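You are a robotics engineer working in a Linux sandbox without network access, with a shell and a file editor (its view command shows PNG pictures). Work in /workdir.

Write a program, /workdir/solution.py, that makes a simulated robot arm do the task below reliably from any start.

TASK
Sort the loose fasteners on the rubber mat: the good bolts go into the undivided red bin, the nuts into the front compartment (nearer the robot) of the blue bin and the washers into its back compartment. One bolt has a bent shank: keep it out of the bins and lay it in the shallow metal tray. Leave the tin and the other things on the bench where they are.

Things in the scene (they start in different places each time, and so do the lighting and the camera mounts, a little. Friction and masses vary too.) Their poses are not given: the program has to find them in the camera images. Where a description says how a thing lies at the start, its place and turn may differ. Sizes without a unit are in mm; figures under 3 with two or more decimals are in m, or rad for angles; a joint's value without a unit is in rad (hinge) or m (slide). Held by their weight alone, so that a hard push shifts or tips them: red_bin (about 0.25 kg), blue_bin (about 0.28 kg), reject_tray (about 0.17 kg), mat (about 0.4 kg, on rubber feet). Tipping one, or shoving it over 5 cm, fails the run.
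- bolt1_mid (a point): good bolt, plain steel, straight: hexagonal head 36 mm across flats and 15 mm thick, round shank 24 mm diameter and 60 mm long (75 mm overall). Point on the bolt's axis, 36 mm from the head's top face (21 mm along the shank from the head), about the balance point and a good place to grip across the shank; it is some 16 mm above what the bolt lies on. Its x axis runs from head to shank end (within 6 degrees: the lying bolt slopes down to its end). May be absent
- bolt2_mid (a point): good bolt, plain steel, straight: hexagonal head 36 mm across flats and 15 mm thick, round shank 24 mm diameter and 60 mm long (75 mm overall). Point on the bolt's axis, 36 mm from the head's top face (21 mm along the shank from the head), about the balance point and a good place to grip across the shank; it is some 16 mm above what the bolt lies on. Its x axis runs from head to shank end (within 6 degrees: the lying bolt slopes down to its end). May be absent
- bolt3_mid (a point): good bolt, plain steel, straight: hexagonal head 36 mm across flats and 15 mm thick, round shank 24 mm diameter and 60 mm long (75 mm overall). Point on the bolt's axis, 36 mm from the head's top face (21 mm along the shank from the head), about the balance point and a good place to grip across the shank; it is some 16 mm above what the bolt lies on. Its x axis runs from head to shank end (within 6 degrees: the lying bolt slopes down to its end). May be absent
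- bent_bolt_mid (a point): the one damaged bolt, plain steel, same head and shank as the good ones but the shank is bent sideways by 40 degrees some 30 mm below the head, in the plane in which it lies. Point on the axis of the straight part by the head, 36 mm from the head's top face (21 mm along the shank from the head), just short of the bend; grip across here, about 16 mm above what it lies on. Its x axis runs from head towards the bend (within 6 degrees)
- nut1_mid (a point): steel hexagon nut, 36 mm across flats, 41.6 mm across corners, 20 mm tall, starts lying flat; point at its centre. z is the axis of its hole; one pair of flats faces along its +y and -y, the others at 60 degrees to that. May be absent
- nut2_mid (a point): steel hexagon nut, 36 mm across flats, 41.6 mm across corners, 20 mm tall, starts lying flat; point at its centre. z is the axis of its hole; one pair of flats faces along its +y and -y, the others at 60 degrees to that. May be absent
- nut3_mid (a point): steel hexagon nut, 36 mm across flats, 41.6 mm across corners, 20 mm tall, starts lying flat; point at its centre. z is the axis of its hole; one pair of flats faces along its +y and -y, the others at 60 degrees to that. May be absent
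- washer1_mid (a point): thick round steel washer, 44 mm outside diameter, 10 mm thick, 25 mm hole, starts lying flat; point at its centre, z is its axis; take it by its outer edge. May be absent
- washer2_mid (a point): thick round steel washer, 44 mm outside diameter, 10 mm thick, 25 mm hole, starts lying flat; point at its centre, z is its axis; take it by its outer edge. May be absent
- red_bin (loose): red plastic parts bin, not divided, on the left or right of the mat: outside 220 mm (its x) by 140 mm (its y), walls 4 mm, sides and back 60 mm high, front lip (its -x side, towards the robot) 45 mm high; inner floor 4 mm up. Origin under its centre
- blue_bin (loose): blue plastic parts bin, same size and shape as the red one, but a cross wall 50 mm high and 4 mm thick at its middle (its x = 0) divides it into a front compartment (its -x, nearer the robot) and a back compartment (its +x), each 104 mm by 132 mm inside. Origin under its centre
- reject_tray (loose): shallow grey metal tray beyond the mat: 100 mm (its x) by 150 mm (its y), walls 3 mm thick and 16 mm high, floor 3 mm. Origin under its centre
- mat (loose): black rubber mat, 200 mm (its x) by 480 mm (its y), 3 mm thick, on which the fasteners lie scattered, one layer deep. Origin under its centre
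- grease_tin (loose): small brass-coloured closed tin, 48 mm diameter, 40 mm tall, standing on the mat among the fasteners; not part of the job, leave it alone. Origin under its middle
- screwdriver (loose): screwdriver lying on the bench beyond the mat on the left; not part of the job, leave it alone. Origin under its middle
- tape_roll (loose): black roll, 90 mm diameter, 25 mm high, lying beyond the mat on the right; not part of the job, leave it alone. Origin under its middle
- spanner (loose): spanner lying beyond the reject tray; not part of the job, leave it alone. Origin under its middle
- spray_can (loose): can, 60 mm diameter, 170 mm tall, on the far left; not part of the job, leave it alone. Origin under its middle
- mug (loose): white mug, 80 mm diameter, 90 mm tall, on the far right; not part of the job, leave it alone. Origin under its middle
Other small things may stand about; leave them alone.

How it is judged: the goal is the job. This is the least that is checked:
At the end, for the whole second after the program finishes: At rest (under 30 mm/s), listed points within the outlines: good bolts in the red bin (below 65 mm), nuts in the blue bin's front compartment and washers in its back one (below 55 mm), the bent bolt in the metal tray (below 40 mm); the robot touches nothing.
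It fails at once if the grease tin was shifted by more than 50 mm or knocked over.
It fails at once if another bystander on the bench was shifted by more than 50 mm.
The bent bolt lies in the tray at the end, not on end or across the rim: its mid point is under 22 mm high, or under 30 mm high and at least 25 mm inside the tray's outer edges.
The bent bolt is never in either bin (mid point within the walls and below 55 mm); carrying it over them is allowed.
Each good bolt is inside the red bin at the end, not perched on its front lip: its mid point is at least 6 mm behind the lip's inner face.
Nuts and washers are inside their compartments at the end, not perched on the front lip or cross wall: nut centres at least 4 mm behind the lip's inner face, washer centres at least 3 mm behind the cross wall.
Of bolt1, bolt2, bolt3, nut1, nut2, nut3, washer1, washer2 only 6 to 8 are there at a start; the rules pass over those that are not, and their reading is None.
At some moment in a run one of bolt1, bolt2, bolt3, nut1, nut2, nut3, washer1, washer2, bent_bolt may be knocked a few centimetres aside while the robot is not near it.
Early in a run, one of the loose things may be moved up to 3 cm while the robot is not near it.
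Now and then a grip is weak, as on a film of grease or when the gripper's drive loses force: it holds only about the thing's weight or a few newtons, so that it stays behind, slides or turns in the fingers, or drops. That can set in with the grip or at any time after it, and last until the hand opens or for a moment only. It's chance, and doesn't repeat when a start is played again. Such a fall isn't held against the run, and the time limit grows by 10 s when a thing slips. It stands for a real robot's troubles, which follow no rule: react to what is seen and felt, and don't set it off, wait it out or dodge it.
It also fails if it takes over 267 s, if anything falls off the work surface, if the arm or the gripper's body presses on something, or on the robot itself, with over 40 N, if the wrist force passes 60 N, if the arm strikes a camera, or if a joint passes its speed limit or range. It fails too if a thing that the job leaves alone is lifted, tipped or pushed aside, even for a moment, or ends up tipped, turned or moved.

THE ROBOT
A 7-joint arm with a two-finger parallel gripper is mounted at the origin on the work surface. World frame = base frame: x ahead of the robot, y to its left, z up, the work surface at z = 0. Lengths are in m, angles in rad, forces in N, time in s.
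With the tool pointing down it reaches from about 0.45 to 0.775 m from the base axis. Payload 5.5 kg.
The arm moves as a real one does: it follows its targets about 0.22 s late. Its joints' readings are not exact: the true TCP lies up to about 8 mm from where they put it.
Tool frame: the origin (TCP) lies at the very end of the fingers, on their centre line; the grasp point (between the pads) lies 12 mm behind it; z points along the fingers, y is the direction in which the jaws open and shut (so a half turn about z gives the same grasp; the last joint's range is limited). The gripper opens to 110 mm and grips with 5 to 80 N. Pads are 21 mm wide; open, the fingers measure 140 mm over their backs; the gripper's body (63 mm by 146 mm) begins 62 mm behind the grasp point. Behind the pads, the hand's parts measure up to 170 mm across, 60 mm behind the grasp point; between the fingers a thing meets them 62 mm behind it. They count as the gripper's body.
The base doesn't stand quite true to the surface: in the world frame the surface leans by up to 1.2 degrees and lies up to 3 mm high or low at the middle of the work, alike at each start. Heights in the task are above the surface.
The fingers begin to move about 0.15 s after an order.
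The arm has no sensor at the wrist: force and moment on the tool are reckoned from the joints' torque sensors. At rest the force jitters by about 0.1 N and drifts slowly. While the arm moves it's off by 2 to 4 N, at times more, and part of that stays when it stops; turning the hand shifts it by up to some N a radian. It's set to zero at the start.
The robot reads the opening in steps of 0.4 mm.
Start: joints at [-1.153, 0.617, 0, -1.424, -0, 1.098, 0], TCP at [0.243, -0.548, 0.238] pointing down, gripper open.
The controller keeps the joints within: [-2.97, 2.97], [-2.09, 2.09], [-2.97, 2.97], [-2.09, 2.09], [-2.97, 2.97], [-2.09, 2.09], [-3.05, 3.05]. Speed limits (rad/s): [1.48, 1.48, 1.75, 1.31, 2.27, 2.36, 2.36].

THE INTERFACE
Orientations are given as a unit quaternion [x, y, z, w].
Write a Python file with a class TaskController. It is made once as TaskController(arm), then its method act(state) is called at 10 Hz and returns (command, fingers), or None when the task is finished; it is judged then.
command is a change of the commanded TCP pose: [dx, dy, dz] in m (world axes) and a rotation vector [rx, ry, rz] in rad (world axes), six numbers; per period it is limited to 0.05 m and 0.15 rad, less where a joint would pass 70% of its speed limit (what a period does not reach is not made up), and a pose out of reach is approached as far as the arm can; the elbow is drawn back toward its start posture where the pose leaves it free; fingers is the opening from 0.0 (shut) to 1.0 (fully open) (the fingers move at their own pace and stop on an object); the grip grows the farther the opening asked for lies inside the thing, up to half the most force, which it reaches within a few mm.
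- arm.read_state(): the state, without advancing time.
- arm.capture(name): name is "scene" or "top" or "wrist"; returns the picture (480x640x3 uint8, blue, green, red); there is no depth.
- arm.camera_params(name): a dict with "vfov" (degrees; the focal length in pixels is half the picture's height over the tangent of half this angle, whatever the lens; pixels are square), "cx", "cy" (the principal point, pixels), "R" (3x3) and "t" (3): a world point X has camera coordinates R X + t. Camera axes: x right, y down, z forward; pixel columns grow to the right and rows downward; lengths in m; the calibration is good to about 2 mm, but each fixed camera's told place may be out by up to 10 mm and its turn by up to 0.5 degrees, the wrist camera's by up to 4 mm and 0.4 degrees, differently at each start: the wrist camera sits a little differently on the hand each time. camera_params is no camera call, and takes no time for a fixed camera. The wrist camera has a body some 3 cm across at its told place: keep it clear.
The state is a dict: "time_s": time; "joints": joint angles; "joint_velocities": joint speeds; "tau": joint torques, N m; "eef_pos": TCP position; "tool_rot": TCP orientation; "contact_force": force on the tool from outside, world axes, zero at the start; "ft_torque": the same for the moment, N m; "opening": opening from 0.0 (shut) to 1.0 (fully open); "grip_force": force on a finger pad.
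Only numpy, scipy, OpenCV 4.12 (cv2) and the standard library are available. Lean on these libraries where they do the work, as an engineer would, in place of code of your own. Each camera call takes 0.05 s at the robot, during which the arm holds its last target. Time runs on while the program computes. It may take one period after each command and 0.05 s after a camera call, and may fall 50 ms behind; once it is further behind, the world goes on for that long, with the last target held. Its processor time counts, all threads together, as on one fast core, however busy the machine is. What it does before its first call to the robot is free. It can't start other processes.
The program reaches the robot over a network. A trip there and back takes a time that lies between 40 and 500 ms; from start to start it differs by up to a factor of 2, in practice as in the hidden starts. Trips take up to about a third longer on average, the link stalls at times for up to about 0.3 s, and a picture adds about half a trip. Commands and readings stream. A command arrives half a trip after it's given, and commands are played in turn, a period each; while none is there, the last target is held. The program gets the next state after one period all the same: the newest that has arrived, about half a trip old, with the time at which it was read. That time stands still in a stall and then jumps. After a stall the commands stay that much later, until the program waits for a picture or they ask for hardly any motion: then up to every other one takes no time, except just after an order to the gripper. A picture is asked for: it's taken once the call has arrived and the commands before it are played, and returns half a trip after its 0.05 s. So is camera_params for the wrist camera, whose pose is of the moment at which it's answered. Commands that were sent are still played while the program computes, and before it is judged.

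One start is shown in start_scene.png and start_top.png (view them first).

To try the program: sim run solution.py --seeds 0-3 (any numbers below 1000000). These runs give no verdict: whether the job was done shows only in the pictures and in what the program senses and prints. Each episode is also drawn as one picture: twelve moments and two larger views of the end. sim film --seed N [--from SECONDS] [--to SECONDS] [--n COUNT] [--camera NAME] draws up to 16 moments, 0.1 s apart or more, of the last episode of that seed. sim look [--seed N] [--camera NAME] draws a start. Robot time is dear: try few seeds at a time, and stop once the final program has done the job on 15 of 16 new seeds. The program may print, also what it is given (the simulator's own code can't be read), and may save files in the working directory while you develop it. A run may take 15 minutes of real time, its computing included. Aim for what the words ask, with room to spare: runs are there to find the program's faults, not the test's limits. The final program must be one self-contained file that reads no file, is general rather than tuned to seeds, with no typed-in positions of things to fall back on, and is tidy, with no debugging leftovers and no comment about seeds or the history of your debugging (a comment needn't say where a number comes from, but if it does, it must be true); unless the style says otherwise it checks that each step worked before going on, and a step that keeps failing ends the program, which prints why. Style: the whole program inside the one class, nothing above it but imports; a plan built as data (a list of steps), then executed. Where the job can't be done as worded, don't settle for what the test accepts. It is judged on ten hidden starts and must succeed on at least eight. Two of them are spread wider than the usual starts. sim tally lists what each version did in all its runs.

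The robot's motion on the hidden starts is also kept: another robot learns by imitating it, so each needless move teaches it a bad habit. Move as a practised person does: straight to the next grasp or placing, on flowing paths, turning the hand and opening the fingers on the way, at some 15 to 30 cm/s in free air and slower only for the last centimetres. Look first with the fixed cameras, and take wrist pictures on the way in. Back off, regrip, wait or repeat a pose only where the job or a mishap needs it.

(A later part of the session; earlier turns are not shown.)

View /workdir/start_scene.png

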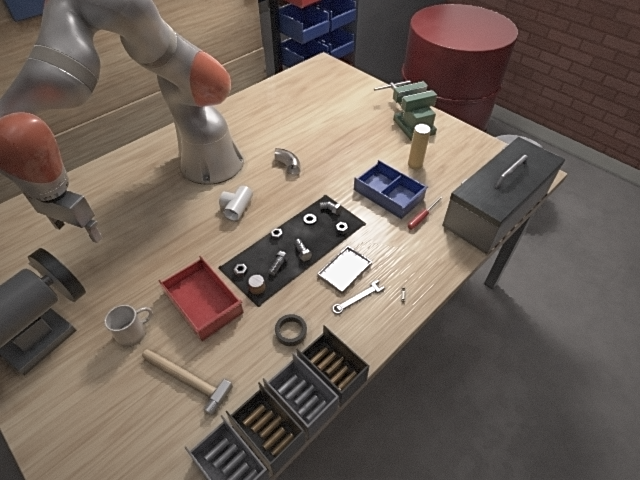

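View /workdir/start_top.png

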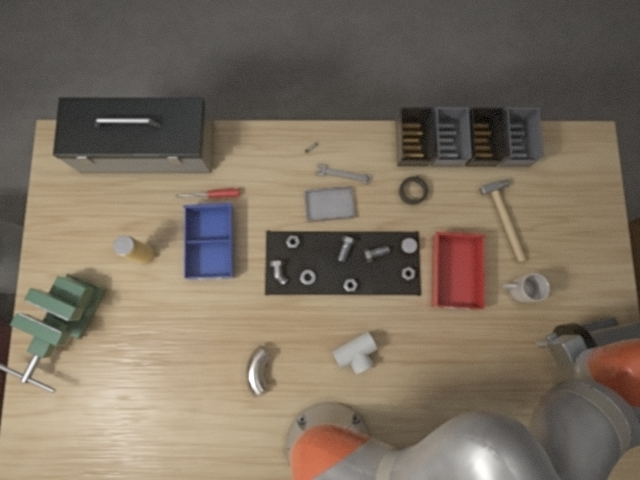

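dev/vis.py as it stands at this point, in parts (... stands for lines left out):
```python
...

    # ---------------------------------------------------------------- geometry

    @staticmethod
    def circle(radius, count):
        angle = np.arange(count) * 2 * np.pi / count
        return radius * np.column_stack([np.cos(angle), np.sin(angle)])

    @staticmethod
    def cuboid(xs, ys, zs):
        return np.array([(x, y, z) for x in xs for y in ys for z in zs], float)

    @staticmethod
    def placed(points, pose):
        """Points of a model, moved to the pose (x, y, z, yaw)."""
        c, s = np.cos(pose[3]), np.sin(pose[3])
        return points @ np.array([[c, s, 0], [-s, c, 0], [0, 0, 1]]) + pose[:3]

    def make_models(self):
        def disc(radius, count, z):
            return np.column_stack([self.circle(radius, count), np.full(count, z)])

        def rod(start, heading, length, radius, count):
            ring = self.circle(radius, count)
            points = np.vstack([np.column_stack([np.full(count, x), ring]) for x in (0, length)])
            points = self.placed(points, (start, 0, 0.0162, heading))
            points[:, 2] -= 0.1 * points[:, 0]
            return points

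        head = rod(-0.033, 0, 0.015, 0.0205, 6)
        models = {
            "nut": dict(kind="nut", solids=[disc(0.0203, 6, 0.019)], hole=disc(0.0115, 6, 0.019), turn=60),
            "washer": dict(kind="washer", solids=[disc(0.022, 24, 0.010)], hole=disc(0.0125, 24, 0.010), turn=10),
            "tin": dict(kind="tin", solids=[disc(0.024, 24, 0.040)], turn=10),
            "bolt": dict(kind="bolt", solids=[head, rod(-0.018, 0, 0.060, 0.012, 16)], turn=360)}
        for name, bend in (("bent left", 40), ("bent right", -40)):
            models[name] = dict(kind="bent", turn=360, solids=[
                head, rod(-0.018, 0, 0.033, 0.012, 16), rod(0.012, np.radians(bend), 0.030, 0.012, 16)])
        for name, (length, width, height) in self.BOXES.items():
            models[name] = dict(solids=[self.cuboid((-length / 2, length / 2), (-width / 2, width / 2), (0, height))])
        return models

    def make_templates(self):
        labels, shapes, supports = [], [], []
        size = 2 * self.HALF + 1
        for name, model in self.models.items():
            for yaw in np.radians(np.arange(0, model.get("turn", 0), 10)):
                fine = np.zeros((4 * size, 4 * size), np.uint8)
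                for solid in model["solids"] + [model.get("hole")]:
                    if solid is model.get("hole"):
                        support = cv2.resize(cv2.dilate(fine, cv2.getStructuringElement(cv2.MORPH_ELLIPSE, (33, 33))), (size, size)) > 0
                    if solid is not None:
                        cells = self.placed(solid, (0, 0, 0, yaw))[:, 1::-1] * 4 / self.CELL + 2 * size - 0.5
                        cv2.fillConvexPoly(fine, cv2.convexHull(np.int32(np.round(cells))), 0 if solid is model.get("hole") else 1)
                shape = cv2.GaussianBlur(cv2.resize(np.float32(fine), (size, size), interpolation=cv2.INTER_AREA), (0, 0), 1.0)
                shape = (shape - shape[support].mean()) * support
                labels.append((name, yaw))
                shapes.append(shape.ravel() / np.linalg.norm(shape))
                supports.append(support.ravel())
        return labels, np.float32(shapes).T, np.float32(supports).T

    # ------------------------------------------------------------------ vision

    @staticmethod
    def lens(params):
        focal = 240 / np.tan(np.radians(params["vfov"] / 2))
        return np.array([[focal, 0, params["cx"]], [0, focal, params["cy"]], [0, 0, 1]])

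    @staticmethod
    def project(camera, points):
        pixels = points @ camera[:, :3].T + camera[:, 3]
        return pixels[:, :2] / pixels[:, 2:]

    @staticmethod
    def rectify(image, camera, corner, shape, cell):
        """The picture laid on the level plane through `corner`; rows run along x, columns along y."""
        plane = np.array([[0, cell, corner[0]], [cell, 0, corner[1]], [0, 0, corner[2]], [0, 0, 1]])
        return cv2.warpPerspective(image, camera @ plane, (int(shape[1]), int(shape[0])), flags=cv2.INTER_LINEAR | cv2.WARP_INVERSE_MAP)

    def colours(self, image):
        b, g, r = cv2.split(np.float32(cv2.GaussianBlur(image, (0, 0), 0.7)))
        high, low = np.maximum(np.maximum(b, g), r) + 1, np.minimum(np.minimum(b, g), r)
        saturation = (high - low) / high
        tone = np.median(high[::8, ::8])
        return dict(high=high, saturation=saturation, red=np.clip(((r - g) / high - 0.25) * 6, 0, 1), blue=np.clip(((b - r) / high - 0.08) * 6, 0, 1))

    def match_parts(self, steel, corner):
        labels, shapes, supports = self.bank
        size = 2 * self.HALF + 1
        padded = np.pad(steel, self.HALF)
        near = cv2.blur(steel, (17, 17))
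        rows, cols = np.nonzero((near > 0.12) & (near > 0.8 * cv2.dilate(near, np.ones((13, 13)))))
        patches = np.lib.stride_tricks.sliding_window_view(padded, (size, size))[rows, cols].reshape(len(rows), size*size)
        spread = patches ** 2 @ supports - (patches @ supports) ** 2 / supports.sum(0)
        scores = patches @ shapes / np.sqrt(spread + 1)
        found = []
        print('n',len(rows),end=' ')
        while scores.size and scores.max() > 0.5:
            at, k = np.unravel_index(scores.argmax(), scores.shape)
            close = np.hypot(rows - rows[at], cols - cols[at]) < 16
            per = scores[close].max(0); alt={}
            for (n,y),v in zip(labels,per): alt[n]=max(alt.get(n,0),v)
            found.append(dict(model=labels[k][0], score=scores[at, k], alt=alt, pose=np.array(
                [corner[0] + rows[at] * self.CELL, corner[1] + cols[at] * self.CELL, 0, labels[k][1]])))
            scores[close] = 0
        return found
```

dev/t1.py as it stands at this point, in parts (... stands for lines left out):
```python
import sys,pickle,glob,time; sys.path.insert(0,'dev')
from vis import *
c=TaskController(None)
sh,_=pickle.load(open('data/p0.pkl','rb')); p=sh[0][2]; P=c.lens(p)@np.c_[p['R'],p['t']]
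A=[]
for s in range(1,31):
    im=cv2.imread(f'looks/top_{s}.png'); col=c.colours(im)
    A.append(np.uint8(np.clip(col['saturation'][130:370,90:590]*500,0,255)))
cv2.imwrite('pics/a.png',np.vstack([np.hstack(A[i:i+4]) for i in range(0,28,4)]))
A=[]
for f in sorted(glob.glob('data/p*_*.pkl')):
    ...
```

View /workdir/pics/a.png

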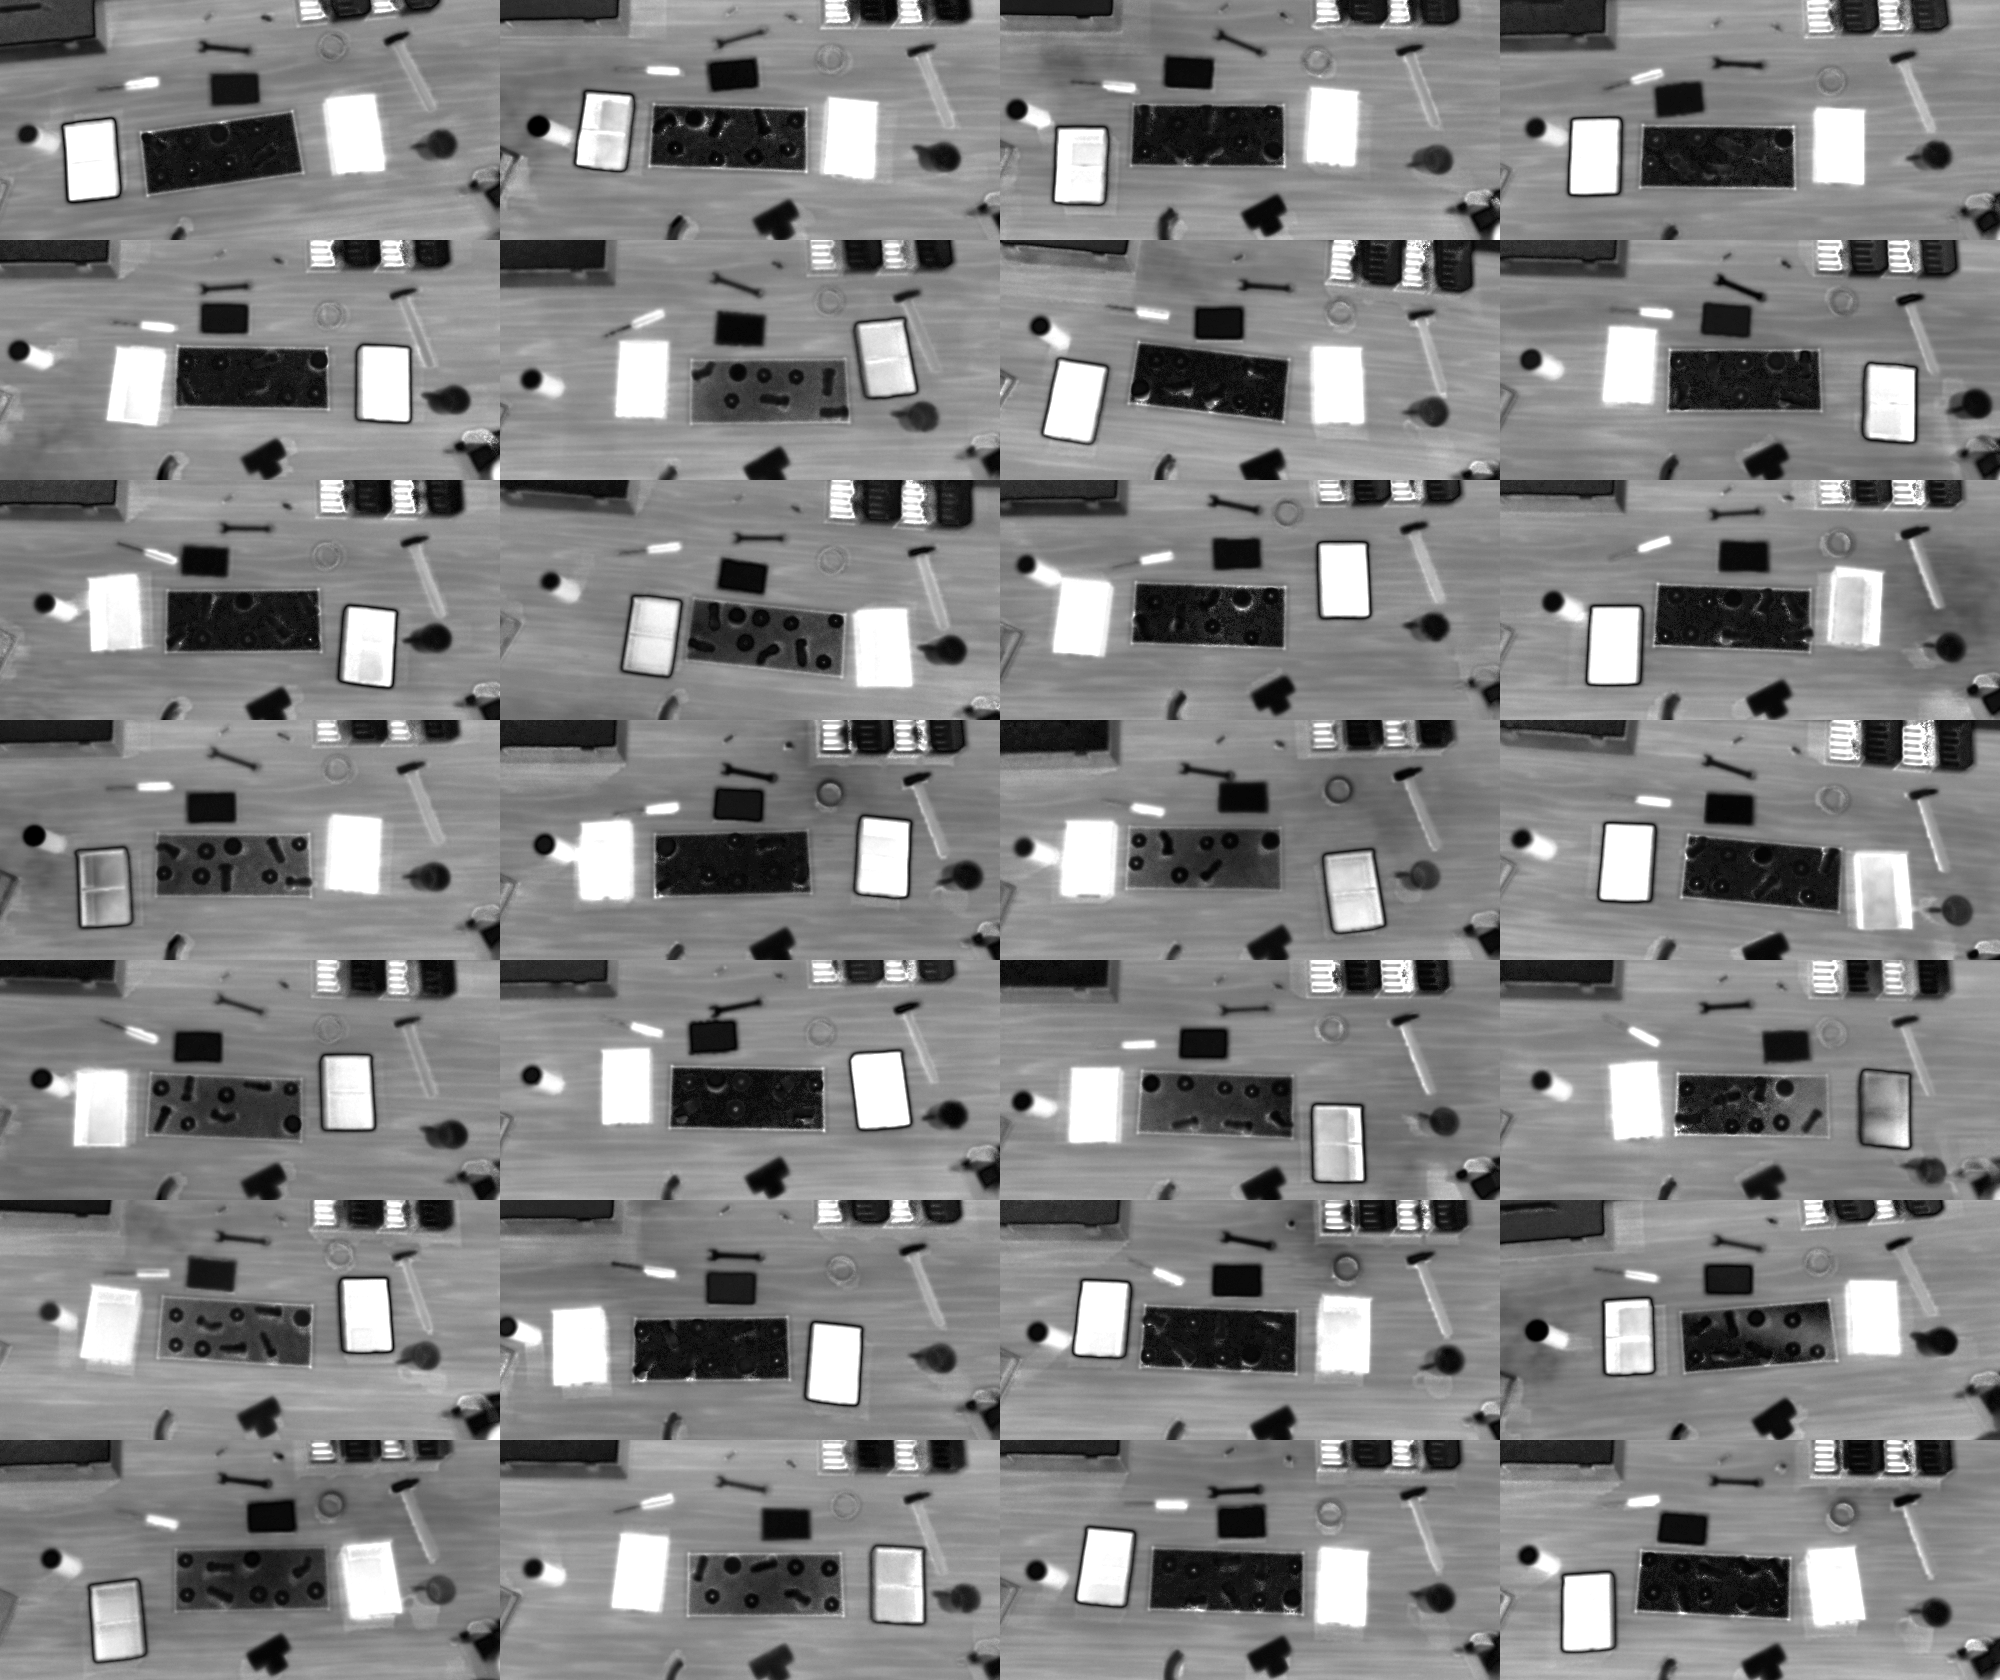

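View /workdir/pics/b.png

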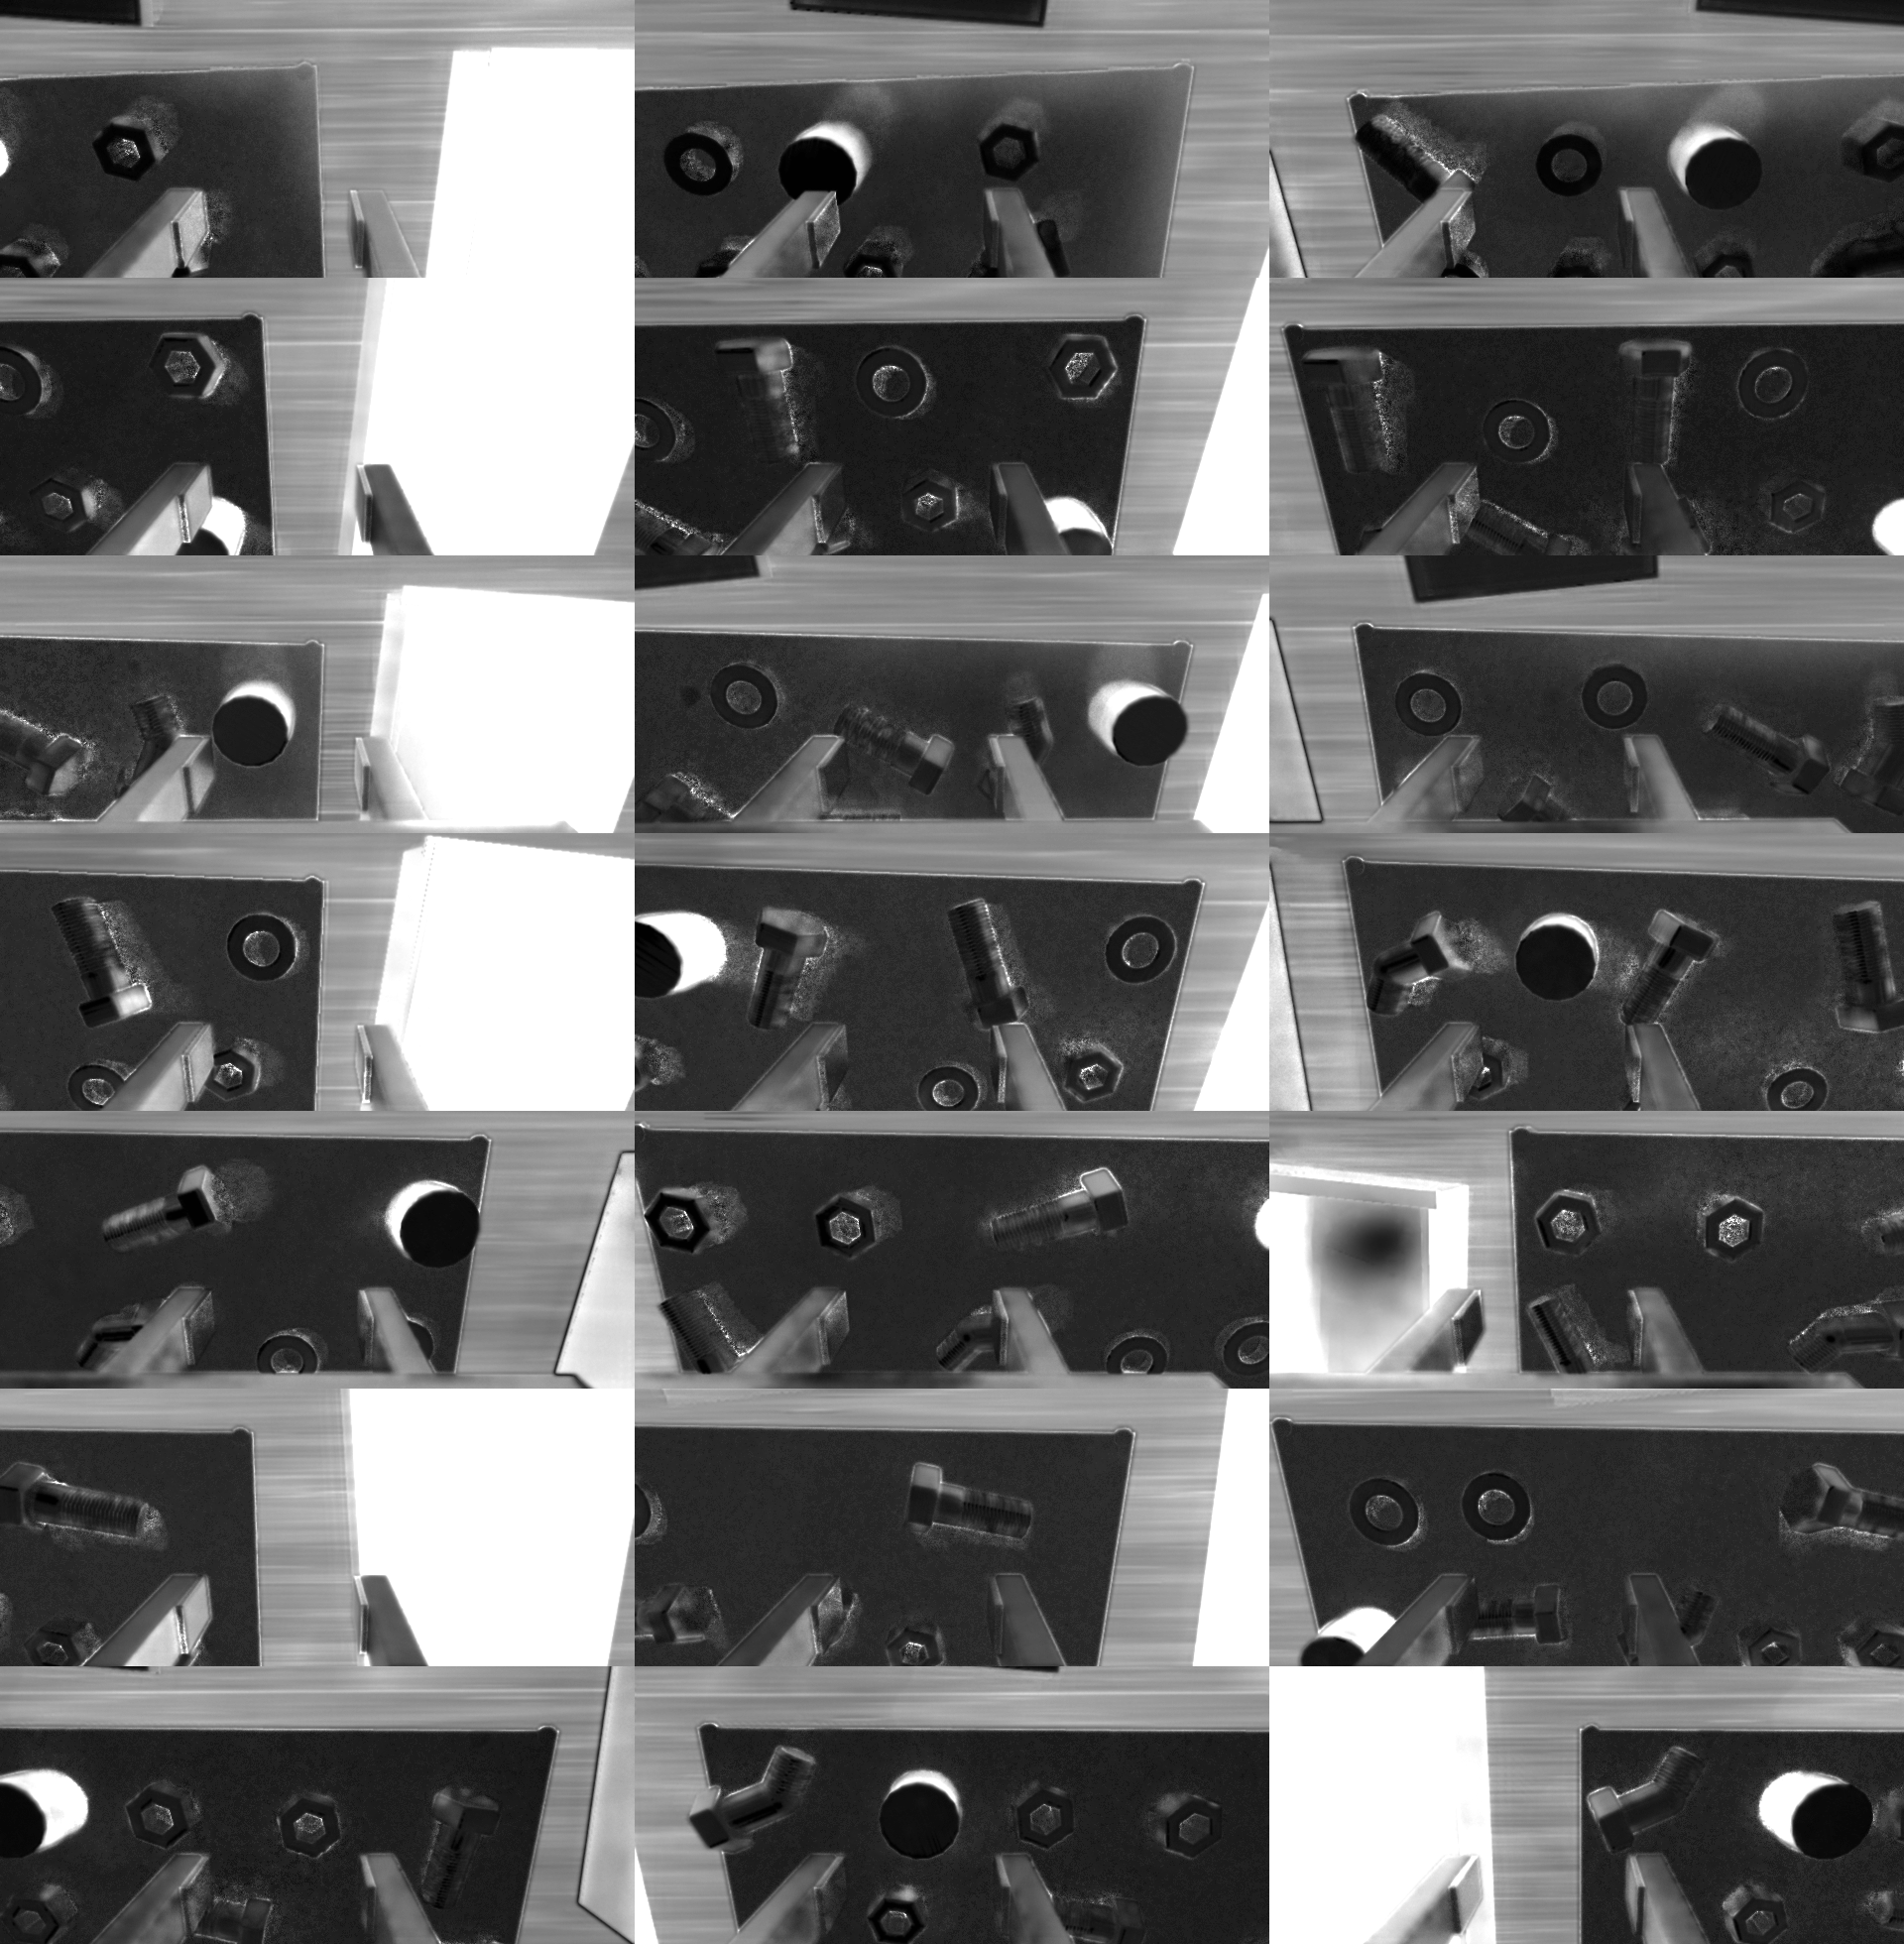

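```bash
cd /workdir; python3 - <<'E'
s=open('dev/vis.py').read()
s=s[:s.index('    def colours(')]
s+='''    @staticmethod
    def hue_map(image, name):
        """How much each pixel looks like the named thing, from 0 to 1."""
        b, g, r = cv2.split(np.float32(image))
        high = np.maximum(np.maximum(b, g), r) + 1
        if name == "red":
            level = ((r - g) / high - 0.22) * 5
        elif name == "blue":
            level = (b - r) / high * 3 + 0.3
        elif name == "mat":
            level = (0.65 - high / np.percentile(high, 70)) * 6 - np.abs(b - r) / 30
        else:
            level = np.minimum((0.25 - (high - np.minimum(np.minimum(b, g), r)) / high) * 9, high / 20 - 2)
        return np.clip(level, 0, 1)

    def steel_map(self, view):
        """Grey pixels brighter than the mat, from 0 to 1."""
        grey, value = self.hue_map(view, "grey"), np.float32(view.max(2))
        dark = value[(value > 0) & (value < 0.5 * np.percentile(value, 97))]
        level = np.median(dark) if dark.size > 0.2 * value.size else 0.25 * np.percentile(value, 97)
        return grey * (1 - np.exp(-np.maximum(value - 1.15 * level, 0) / (0.8 * level + 10)))

    def match_box(self, image, camera, name, corner, extent):
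        """Best place and turn of a rectangular thing within the given part of the bench."""
        length, width, height = self.BOXES[name]
        cell, rim = 0.005, 0.015
        half = int(np.hypot(length, width) / 2 / cell) + 3
        corner = np.array([corner[0] - half * cell, corner[1] - half * cell, 0.7 * height])
        view = self.hue_map(self.rectify(image, camera, corner, np.divide(extent, cell) + 2 * half + 1, cell), name)
        x, y = np.mgrid[-half:half + 1, -half:half + 1] * cell
        best = (-1, None)
        for yaw in np.radians(np.arange(-40, 41, 4)):
            c, s = np.cos(yaw), np.sin(yaw)
            out = np.maximum(np.abs(c * x + s * y) - length / 2, np.abs(c * y - s * x) - width / 2)
            inside, border = out < 0, (out >= 0) & (out < rim)
            scores = cv2.matchTemplate(view, np.float32(inside / inside.sum() - border / border.sum()), cv2.TM_CCORR)
            _, score, _, (col, row) = cv2.minMaxLoc(scores)
            if score > best[0]:
                best = score, np.array([corner[0] + (row + half) * cell, corner[1] + (col + half) * cell, 0, yaw])
        return best

    def match_parts(self, steel, corner):
        """Parts in a steel map, best match first."""
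        labels, shapes, supports = self.bank
        size = 2 * self.HALF + 1
        near = cv2.GaussianBlur(steel, (0, 0), 7)
        peaks = np.uint8((near > 0.05) & (near == cv2.dilate(near, np.ones((9, 9)))))
        rows, cols = np.nonzero(cv2.dilate(peaks, cv2.getStructuringElement(cv2.MORPH_ELLIPSE, (15, 15))))
        windows = np.lib.stride_tricks.sliding_window_view(np.pad(steel, self.HALF), (size, size))
        patches = windows[rows, cols].reshape(len(rows), size * size)
        spread = patches ** 2 @ supports - (patches @ supports) ** 2 / supports.sum(0)
        scores = patches @ shapes / np.sqrt(spread + 1)
        found = []
        while scores.size and scores.max() > 0.5:
            at = scores.max(1).argmax()
            close = np.hypot(rows - rows[at], cols - cols[at]) < 16
            rivals = {}
            for k in np.argsort(-scores[close].max(0)):
                if labels[k][0] not in rivals:
                    i = np.argmax(scores[:, k] * close)
                    rivals[labels[k][0]] = dict(model=labels[k][0], score=scores[i, k], pose=np.array(
                        [corner[0] + rows[i] * self.CELL, corner[1] + cols[i] * self.CELL, 0, labels[k][1]]))
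            found.append(list(rivals.values()))
            scores[close] = 0
        return found

    def outline(self, camera, model, pose, step=0.003):
        """Short model segments (starts, ends) on the thing's visible outline, the thing on their one side."""
        hulls = []
        for solid in model["solids"] + ([model["hole"]] if "hole" in model else []):
            pixels = np.float32(self.project(camera, self.placed(solid, pose)))
            order = cv2.convexHull(pixels, clockwise=solid is model.get("hole"), returnPoints=False).ravel()
            hulls.append((solid[order], pixels[order]))
        starts, ends = [], []
        for k, (ring, _) in enumerate(hulls):
            for a, b in zip(ring, np.roll(ring, -1, 0)):
                count = max(1, round(np.linalg.norm(b - a) / step))
                knots = a + np.outer(np.arange(count + 1) / count, b - a)
                middles = self.project(camera, self.placed((knots[:-1] + knots[1:]) / 2, pose))
                for i, middle in enumerate(middles):
                    if "hole" in model or all(cv2.pointPolygonTest(other, middle, True) < -1
                                              for j, (_, other) in enumerate(hulls) if j != k):
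                        starts.append(knots[i])
                        ends.append(knots[i + 1])
        return np.array(starts), np.array(ends)

    def fit_edges(self, shade, camera, segments, pose, spread, reaches, hidden=None):
        """Moves a pose until its segments lie on edges of `shade`, which is higher inside the thing.

        Returns the pose, its covariance and the share of the visible outline that met an edge."""
        starts, ends = segments
        middles, prior, spread = (starts + ends) / 2, pose, np.array(spread)
        for reach in reaches:
            at = self.project(camera, self.placed(middles, pose))
            along = self.project(camera, self.placed(ends, pose)) - at
            normal = along[:, ::-1] * (1, -1) / (np.linalg.norm(along, axis=1, keepdims=True) + 1e-9)
            offsets = np.arange(-reach - 1, reach + 1.1, 0.5)
            grid = np.float32(at[:, None] + offsets[:, None] * normal[:, None])
            profile = cv2.remap(shade, grid, None, cv2.INTER_LINEAR, borderMode=cv2.BORDER_REPLICATE)
            drop = profile[:, :-2] - profile[:, 2:]
            peak = 1 + np.argmax(drop[:, 1:-1] * np.exp(-0.5 * (offsets[2:-2] / reach) ** 2), axis=1)
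            left, mid, right = (drop[np.arange(len(at)), peak + k] for k in (-1, 0, 1))
            shift = offsets[peak + 1] + np.clip(0.25 * (right - left) / np.maximum(2 * mid - left - right, 1e-6), -0.5, 0.5)
            visible = ((at > 3) & (at < (636, 476))).all(1)
            if hidden is not None:
                visible &= cv2.remap(hidden, np.float32(at[:, None]), None, cv2.INTER_NEAREST).ravel() == 0
            weight = visible * np.clip(mid / 0.04 - 0.3, 0, 1)
            jacobian = np.column_stack([((self.project(camera, self.placed(middles, pose + 1e-4 * axis)) - at) * normal).sum(1) / 1e-4
                                        for axis in np.eye(4)])
            change = np.zeros(4)
            for _ in range(6):
                miss = shift - jacobian @ change
                trust = weight / (1 + (miss / (0.3 * reach)) ** 2)
                covariance = np.linalg.inv(jacobian.T * trust @ jacobian + np.diag(spread ** -2.0))
                change = covariance @ (jacobian.T @ (trust * shift) + (prior - pose) / spread ** 2)
            pose = pose + change
        return pose, covariance, (weight * np.exp(-0.5 * miss ** 2)).sum() / max(visible.sum(), 0.5 * len(at))

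    def calibrate_wrist(self, image, camera, opening):
        """Where the fingers are seen to be, in the tool frame of `camera`."""
        starts, ends = [], []
        for side in (1, -1):
            near, pad, back = -0.0105, side * opening / 2, side * (opening / 2 + 0.015)
            chain = np.array([(near, back, -0.045), (near, back, 0), (near, pad, 0), (-near, pad, 0), (-near, pad, -0.024)])[::side]
            for a, b in zip(chain, chain[1:]):
                knots = np.linspace(a, b, 13)[1:-1]
                starts += list(knots[:-1])
                ends += list(knots[1:])
        shade = -np.float32(cv2.GaussianBlur(image, (0, 0), 0.8).max(2)) / 255
        return self.fit_edges(shade, camera, (np.array(starts), np.array(ends)), np.zeros(4), (0.004, 0.004, 0.004, 0.005), (14, 8, 4, 2, 2))
'''
open('dev/vis.py','w').write(s)
E
cat > dev/t1.py <<'E'
import sys,pickle,glob,time; sys.path.insert(0,'dev')
from vis import *
np.set_printoptions(precision=4,suppress=True,linewidth=150)
c=TaskController(None)
sh,_=pickle.load(open('data/p0.pkl','rb')); p=sh[0][2]; P=c.lens(p)@np.c_[p['R'],p['t']]
A=[]
def draw(im,P,m,pose,col,k=1):
    a,b=c.outline(P,c.models[m],pose); 
    for u,v in zip(c.project(P,c.placed(a,pose)),c.project(P,c.placed(b,pose))): cv2.line(im,tuple(np.int32((u+.5)*k)),tuple(np.int32((v+.5)*k)),col,1)
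if __name__=='__main__':
  for s in range(1,31):
    im=cv2.imread(f'looks/top_{s}.png'); t=time.time()
    bx={n:c.match_box(im,P,n,(0.3,-0.65),(0.65,1.3)) for n in ('mat','red','blue')}
    m=bx['mat'][1]; bx['tray']=c.match_box(im,P,'tray',(m[0]+0.1,m[1]-0.3),(0.25,0.6)); t1=time.time()
    corner=np.array([m[0]-0.14,m[1]-0.28,0.018]); v=c.rectify(im,P,corner,(140,280),c.CELL); st=c.steel_map(v)
    f=c.match_parts(st,corner); t2=time.time()
    print(s,'%.2f %.2f'%(t1-t,t2-t1),[round(b[0],2) for b in bx.values()],' '.join('%s%.2f/%.2f'%(r[0]['model'][:2],r[0]['score'],r[1]['score']) for r in f))
    big=cv2.resize(im,None,fx=2,fy=2,interpolation=cv2.INTER_CUBIC)
    for n,b in bx.items(): draw(big,P,n,b[1],(0,255,0),2)
    v=cv2.resize(v,None,fx=1.7,fy=1.7)
    for r in f:
        q=(r[0]['pose'][:2]-corner[:2])/c.CELL*1.7
        cv2.putText(v,{'nut':'N','washer':'W','tin':'T','bolt':'B','bent left':'L','bent right':'R'}[r[0]['model']],(int(q[1])+12,int(q[0])-12),0,.5,(0,255,255))
        if r[0]['model'][0]=='b': cv2.line(v,(int(q[1]),int(q[0])),(int(q[1]+25*np.sin(r[0]['pose'][3])),int(q[0]+25*np.cos(r[0]['pose'][3]))),(0,0,255))
    A.append(v)
  cv2.imwrite('pics/a.png',np.vstack([np.hstack(A[i:i+4]) for i in range(0,28,4)]))
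  for f in sorted(glob.glob('data/p*.pkl')):
    sh,log=pickle.load(open(f,'rb'))
    n,im,p,st=sh[2][:4]; Rt=Rotation.from_quat(st['tool_rot']).as_matrix()
    Pc=c.lens(p)@np.c_[p['R']@Rt,p['R']@st['eef_pos']+p['t']]
    r=c.calibrate_wrist(im,Pc,0.11*st['opening']); print(f,r[0]*1000,r[2])
E
OPENBLAS_NUM_THREADS=1 python3 dev/t1.py
```

View /workdir/pics/a.png

```text
1 0.05 0.08 [0.84, 0.59, 0.59, 0.71] ti0.96/0.66 nu0.93/0.77 nu0.92/0.79 wa0.91/0.78 wa0.91/0.77 nu0.91/0.79 bo0.87/0.83 be0.86/0.81 be0.50/0.48
2 0.05 0.04 [0.73, 0.6, 0.68, 0.76] ti0.93/0.62 wa0.89/0.76 be0.89/0.83 nu0.89/0.80 wa0.88/0.75 bo0.87/0.82 nu0.87/0.82 bo0.86/0.80 nu0.86/0.79
3 0.05 0.06 [0.84, 0.68, 0.72, 0.72] ti0.98/0.67 nu0.94/0.75 wa0.92/0.79 nu0.92/0.77 wa0.92/0.79 nu0.90/0.73 be0.88/0.77 bo0.81/0.77 bo0.80/0.70 bo0.73/0.66 bo0.51/0.49
4 0.05 0.03 [0.87, 0.79, 0.74, 0.77] ti0.97/0.66 nu0.91/0.78 wa0.91/0.81 wa0.89/0.80 bo0.89/0.83 bo0.86/0.82 bo0.86/0.79 be0.84/0.75 bo0.76/0.73
5 0.05 0.03 [0.88, 0.77, 0.62, 0.85] ti0.98/0.68 nu0.94/0.74 wa0.93/0.78 wa0.93/0.79 nu0.92/0.75 bo0.85/0.81 be0.83/0.78 bo0.83/0.80
6 0.05 0.03 [0.78, 0.7, 0.66, 0.76] ti0.97/0.66 nu0.91/0.78 be0.91/0.82 nu0.90/0.79 nu0.89/0.79 bo0.87/0.82 bo0.83/0.75 bo0.81/0.77 bo0.68/0.65 bo0.57/0.53
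7 0.05 0.03 [0.8, 0.62, 0.65, 0.7] ti0.95/0.64 nu0.92/0.77 nu0.92/0.80 wa0.89/0.77 wa0.89/0.78 be0.88/0.81 bo0.86/0.82 bo0.84/0.78
8 0.04 0.03 [0.84, 0.74, 0.73, 0.62] bo0.94/0.84 ti0.93/0.62 bo0.92/0.81 bo0.92/0.84 wa0.89/0.81 be0.88/0.82 nu0.87/0.81 wa0.86/0.81 bo0.58/0.57
9 0.05 0.03 [0.85, 0.79, 0.61, 0.8] ti0.98/0.67 wa0.93/0.78 nu0.92/0.75 be0.92/0.84 bo0.91/0.84 wa0.90/0.77 bo0.87/0.78 bo0.83/0.78 bo0.54/0.52
10 0.04 0.04 [0.8, 0.59, 0.8, 0.85] ti0.98/0.67 nu0.95/0.71 nu0.95/0.67 wa0.94/0.77 wa0.93/0.76 nu0.92/0.70 bo0.82/0.77 be0.78/0.74 bo0.77/0.75 bo0.77/0.73 bo0.59/0.58 be0.51/0.50
11 0.05 0.03 [0.82, 0.72, 0.61, 0.78] ti0.97/0.67 bo0.94/0.84 bo0.93/0.85 wa0.92/0.79 nu0.91/0.77 nu0.91/0.79 be0.90/0.80 wa0.86/0.80
12 0.05 0.04 [0.74, 0.65, 0.59, 0.73] ti0.93/0.62 bo0.93/0.82 be0.92/0.81 nu0.89/0.79 nu0.89/0.81 wa0.89/0.78 bo0.89/0.81 wa0.88/0.77 bo0.83/0.75 bo0.58/0.56 bo0.57/0.56
13 0.05 0.04 [0.8, 0.59, 0.76, 0.76] ti0.99/0.68 nu0.93/0.74 nu0.93/0.73 wa0.91/0.79 wa0.90/0.78 nu0.90/0.79 be0.89/0.81 bo0.88/0.78 bo0.85/0.80 bo0.83/0.76 bo0.63/0.63
14 0.05 0.04 [0.78, 0.53, 0.53, 0.53] ti0.97/0.67 wa0.93/0.78 nu0.92/0.75 wa0.91/0.77 nu0.91/0.72 be0.86/0.80 bo0.84/0.78 bo0.82/0.78 be0.54/0.54 bo0.52/0.51
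15 0.05 0.04 [0.8, 0.64, 0.64, 0.59] ti0.97/0.66 nu0.96/0.71 wa0.94/0.77 nu0.93/0.74 wa0.93/0.79 nu0.93/0.69 be0.82/0.77 bo0.76/0.74
16 0.05 0.05 [0.8, 0.56, 0.61, 0.74] ti0.95/0.64 nu0.89/0.80 wa0.88/0.76 be0.88/0.79 bo0.88/0.79 nu0.87/0.78 wa0.87/0.77 nu0.85/0.84 bo0.82/0.76
17 0.05 0.05 [0.78, 0.7, 0.67, 0.66] ti0.98/0.68 nu0.95/0.68 wa0.93/0.76 nu0.92/0.71 wa0.92/0.72 bo0.79/0.75 bo0.78/0.73 be0.76/0.72 bo0.71/0.68 be0.53/0.52 bo0.52/0.52
18 0.05 0.03 [0.83, 0.78, 0.58, 0.73] ti0.93/0.62 bo0.92/0.84 nu0.91/0.74 wa0.90/0.79 be0.89/0.83 nu0.88/0.80 bo0.87/0.82 wa0.87/0.79
19 0.05 0.03 [0.81, 0.79, 0.76, 0.77] ti0.99/0.68 wa0.92/0.76 nu0.91/0.71 wa0.91/0.78 nu0.90/0.71 bo0.81/0.76 bo0.77/0.73 be0.73/0.69
20 0.05 0.04 [0.85, 0.79, 0.84, 0.84] ti0.98/0.67 nu0.93/0.74 nu0.93/0.73 nu0.91/0.74 bo0.90/0.83 wa0.89/0.79 be0.88/0.79 bo0.87/0.84 bo0.86/0.82 bo0.56/0.55 bo0.52/0.51
21 0.05 0.03 [0.78, 0.8, 0.74, 0.8] ti0.97/0.68 nu0.93/0.73 nu0.93/0.73 wa0.93/0.77 nu0.92/0.77 bo0.79/0.75 be0.78/0.73 bo0.77/0.75 bo0.68/0.65 bo0.67/0.66
22 0.05 0.05 [0.75, 0.69, 0.59, 0.55] ti0.98/0.67 nu0.92/0.77 nu0.92/0.77 nu0.91/0.77 bo0.91/0.82 wa0.90/0.76 wa0.89/0.79 be0.88/0.82 bo0.85/0.79 be0.71/0.71 bo0.55/0.52 bo0.50/0.48
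23 0.05 0.04 [0.77, 0.72, 0.64, 0.67] ti0.94/0.62 nu0.92/0.79 nu0.92/0.74 nu0.92/0.77 wa0.90/0.77 bo0.84/0.81 bo0.83/0.77 be0.82/0.76 bo0.81/0.78 bo0.54/0.51 bo0.50/0.49
24 0.05 0.04 [0.79, 0.65, 0.82, 0.74] ti0.97/0.66 wa0.93/0.79 nu0.93/0.77 nu0.92/0.74 nu0.91/0.78 bo0.89/0.81 be0.89/0.83 bo0.87/0.81 bo0.84/0.80 bo0.74/0.68 bo0.54/0.52
25 0.05 0.07 [0.74, 0.66, 0.78, 0.51] ti0.98/0.67 nu0.95/0.70 wa0.95/0.76 nu0.94/0.67 wa0.93/0.75 nu0.92/0.68 bo0.79/0.76 bo0.76/0.72 be0.76/0.71 bo0.63/0.54 bo0.58/0.54 bo0.58/0.58 bo0.55/0.55 bo0.50/0.47
26 0.05 0.03 [0.84, 0.75, 0.69, 0.78] ti0.98/0.68 wa0.97/0.75 nu0.95/0.75 wa0.94/0.78 nu0.94/0.75 nu0.94/0.66 bo0.86/0.79 bo0.86/0.82 be0.84/0.78 bo0.51/0.51
27 0.05 0.04 [0.78, 0.76, 0.73, 0.7] ti0.98/0.67 nu0.92/0.79 nu0.92/0.78 wa0.90/0.80 wa0.90/0.79 bo0.89/0.82 be0.88/0.81 bo0.87/0.79 bo0.85/0.81
28 0.05 0.04 [0.77, 0.7, 0.72, 0.87] ti0.95/0.64 bo0.92/0.83 wa0.90/0.80 bo0.89/0.82 be0.89/0.79 nu0.89/0.80 bo0.89/0.80 wa0.89/0.80 nu0.88/0.79 nu0.88/0.80 bo0.70/0.67
29 0.05 0.04 [0.74, 0.51, 0.66, 0.76] ti0.95/0.64 bo0.92/0.84 be0.90/0.85 nu0.90/0.78 nu0.88/0.80 bo0.88/0.82 wa0.87/0.77 wa0.85/0.76 bo0.85/0.82 nu0.85/0.84
30 0.05 0.04 [0.7, 0.7, 0.53, 0.7] ti0.92/0.61 nu0.92/0.79 nu0.90/0.77 nu0.90/0.79 be0.88/0.82 wa0.87/0.78 bo0.86/0.79 bo0.85/0.78 bo0.84/0.81
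data/p0.pkl [ 2.6151 -0.5762 -2.0373 -2.5628] 0.7489354048350767
data/p1_314126.pkl [ 2.1407  3.3247 -1.3002 -3.0237] 0.7734804954473736
data/p2_314126.pkl [ 0.2187  0.5197 -2.3909 -0.4596] 0.807837870297238
data/p3_314126.pkl [-0.1855  0.5659  2.425  -2.5846] 0.8189960727935961
data/p4_314126.pkl [ 3.342  -0.0575 -0.0769  4.3321] 0.7583716982007314
data/p5_314126.pkl [-2.4004 -0.4323  1.0186  3.0749] 0.7675046319884329
data/p6_314126.pkl [ 0.7055  1.6828 -1.5415 -3.2763] 0.822023970293756
data/p7_314126.pkl [ 0.609  -0.5765 -3.6082 -1.2364] 0.8182133060553267
data/p8_314126.pkl [ 1.372   1.9237 -1.6046  3.5089] 0.6844284938390122
```

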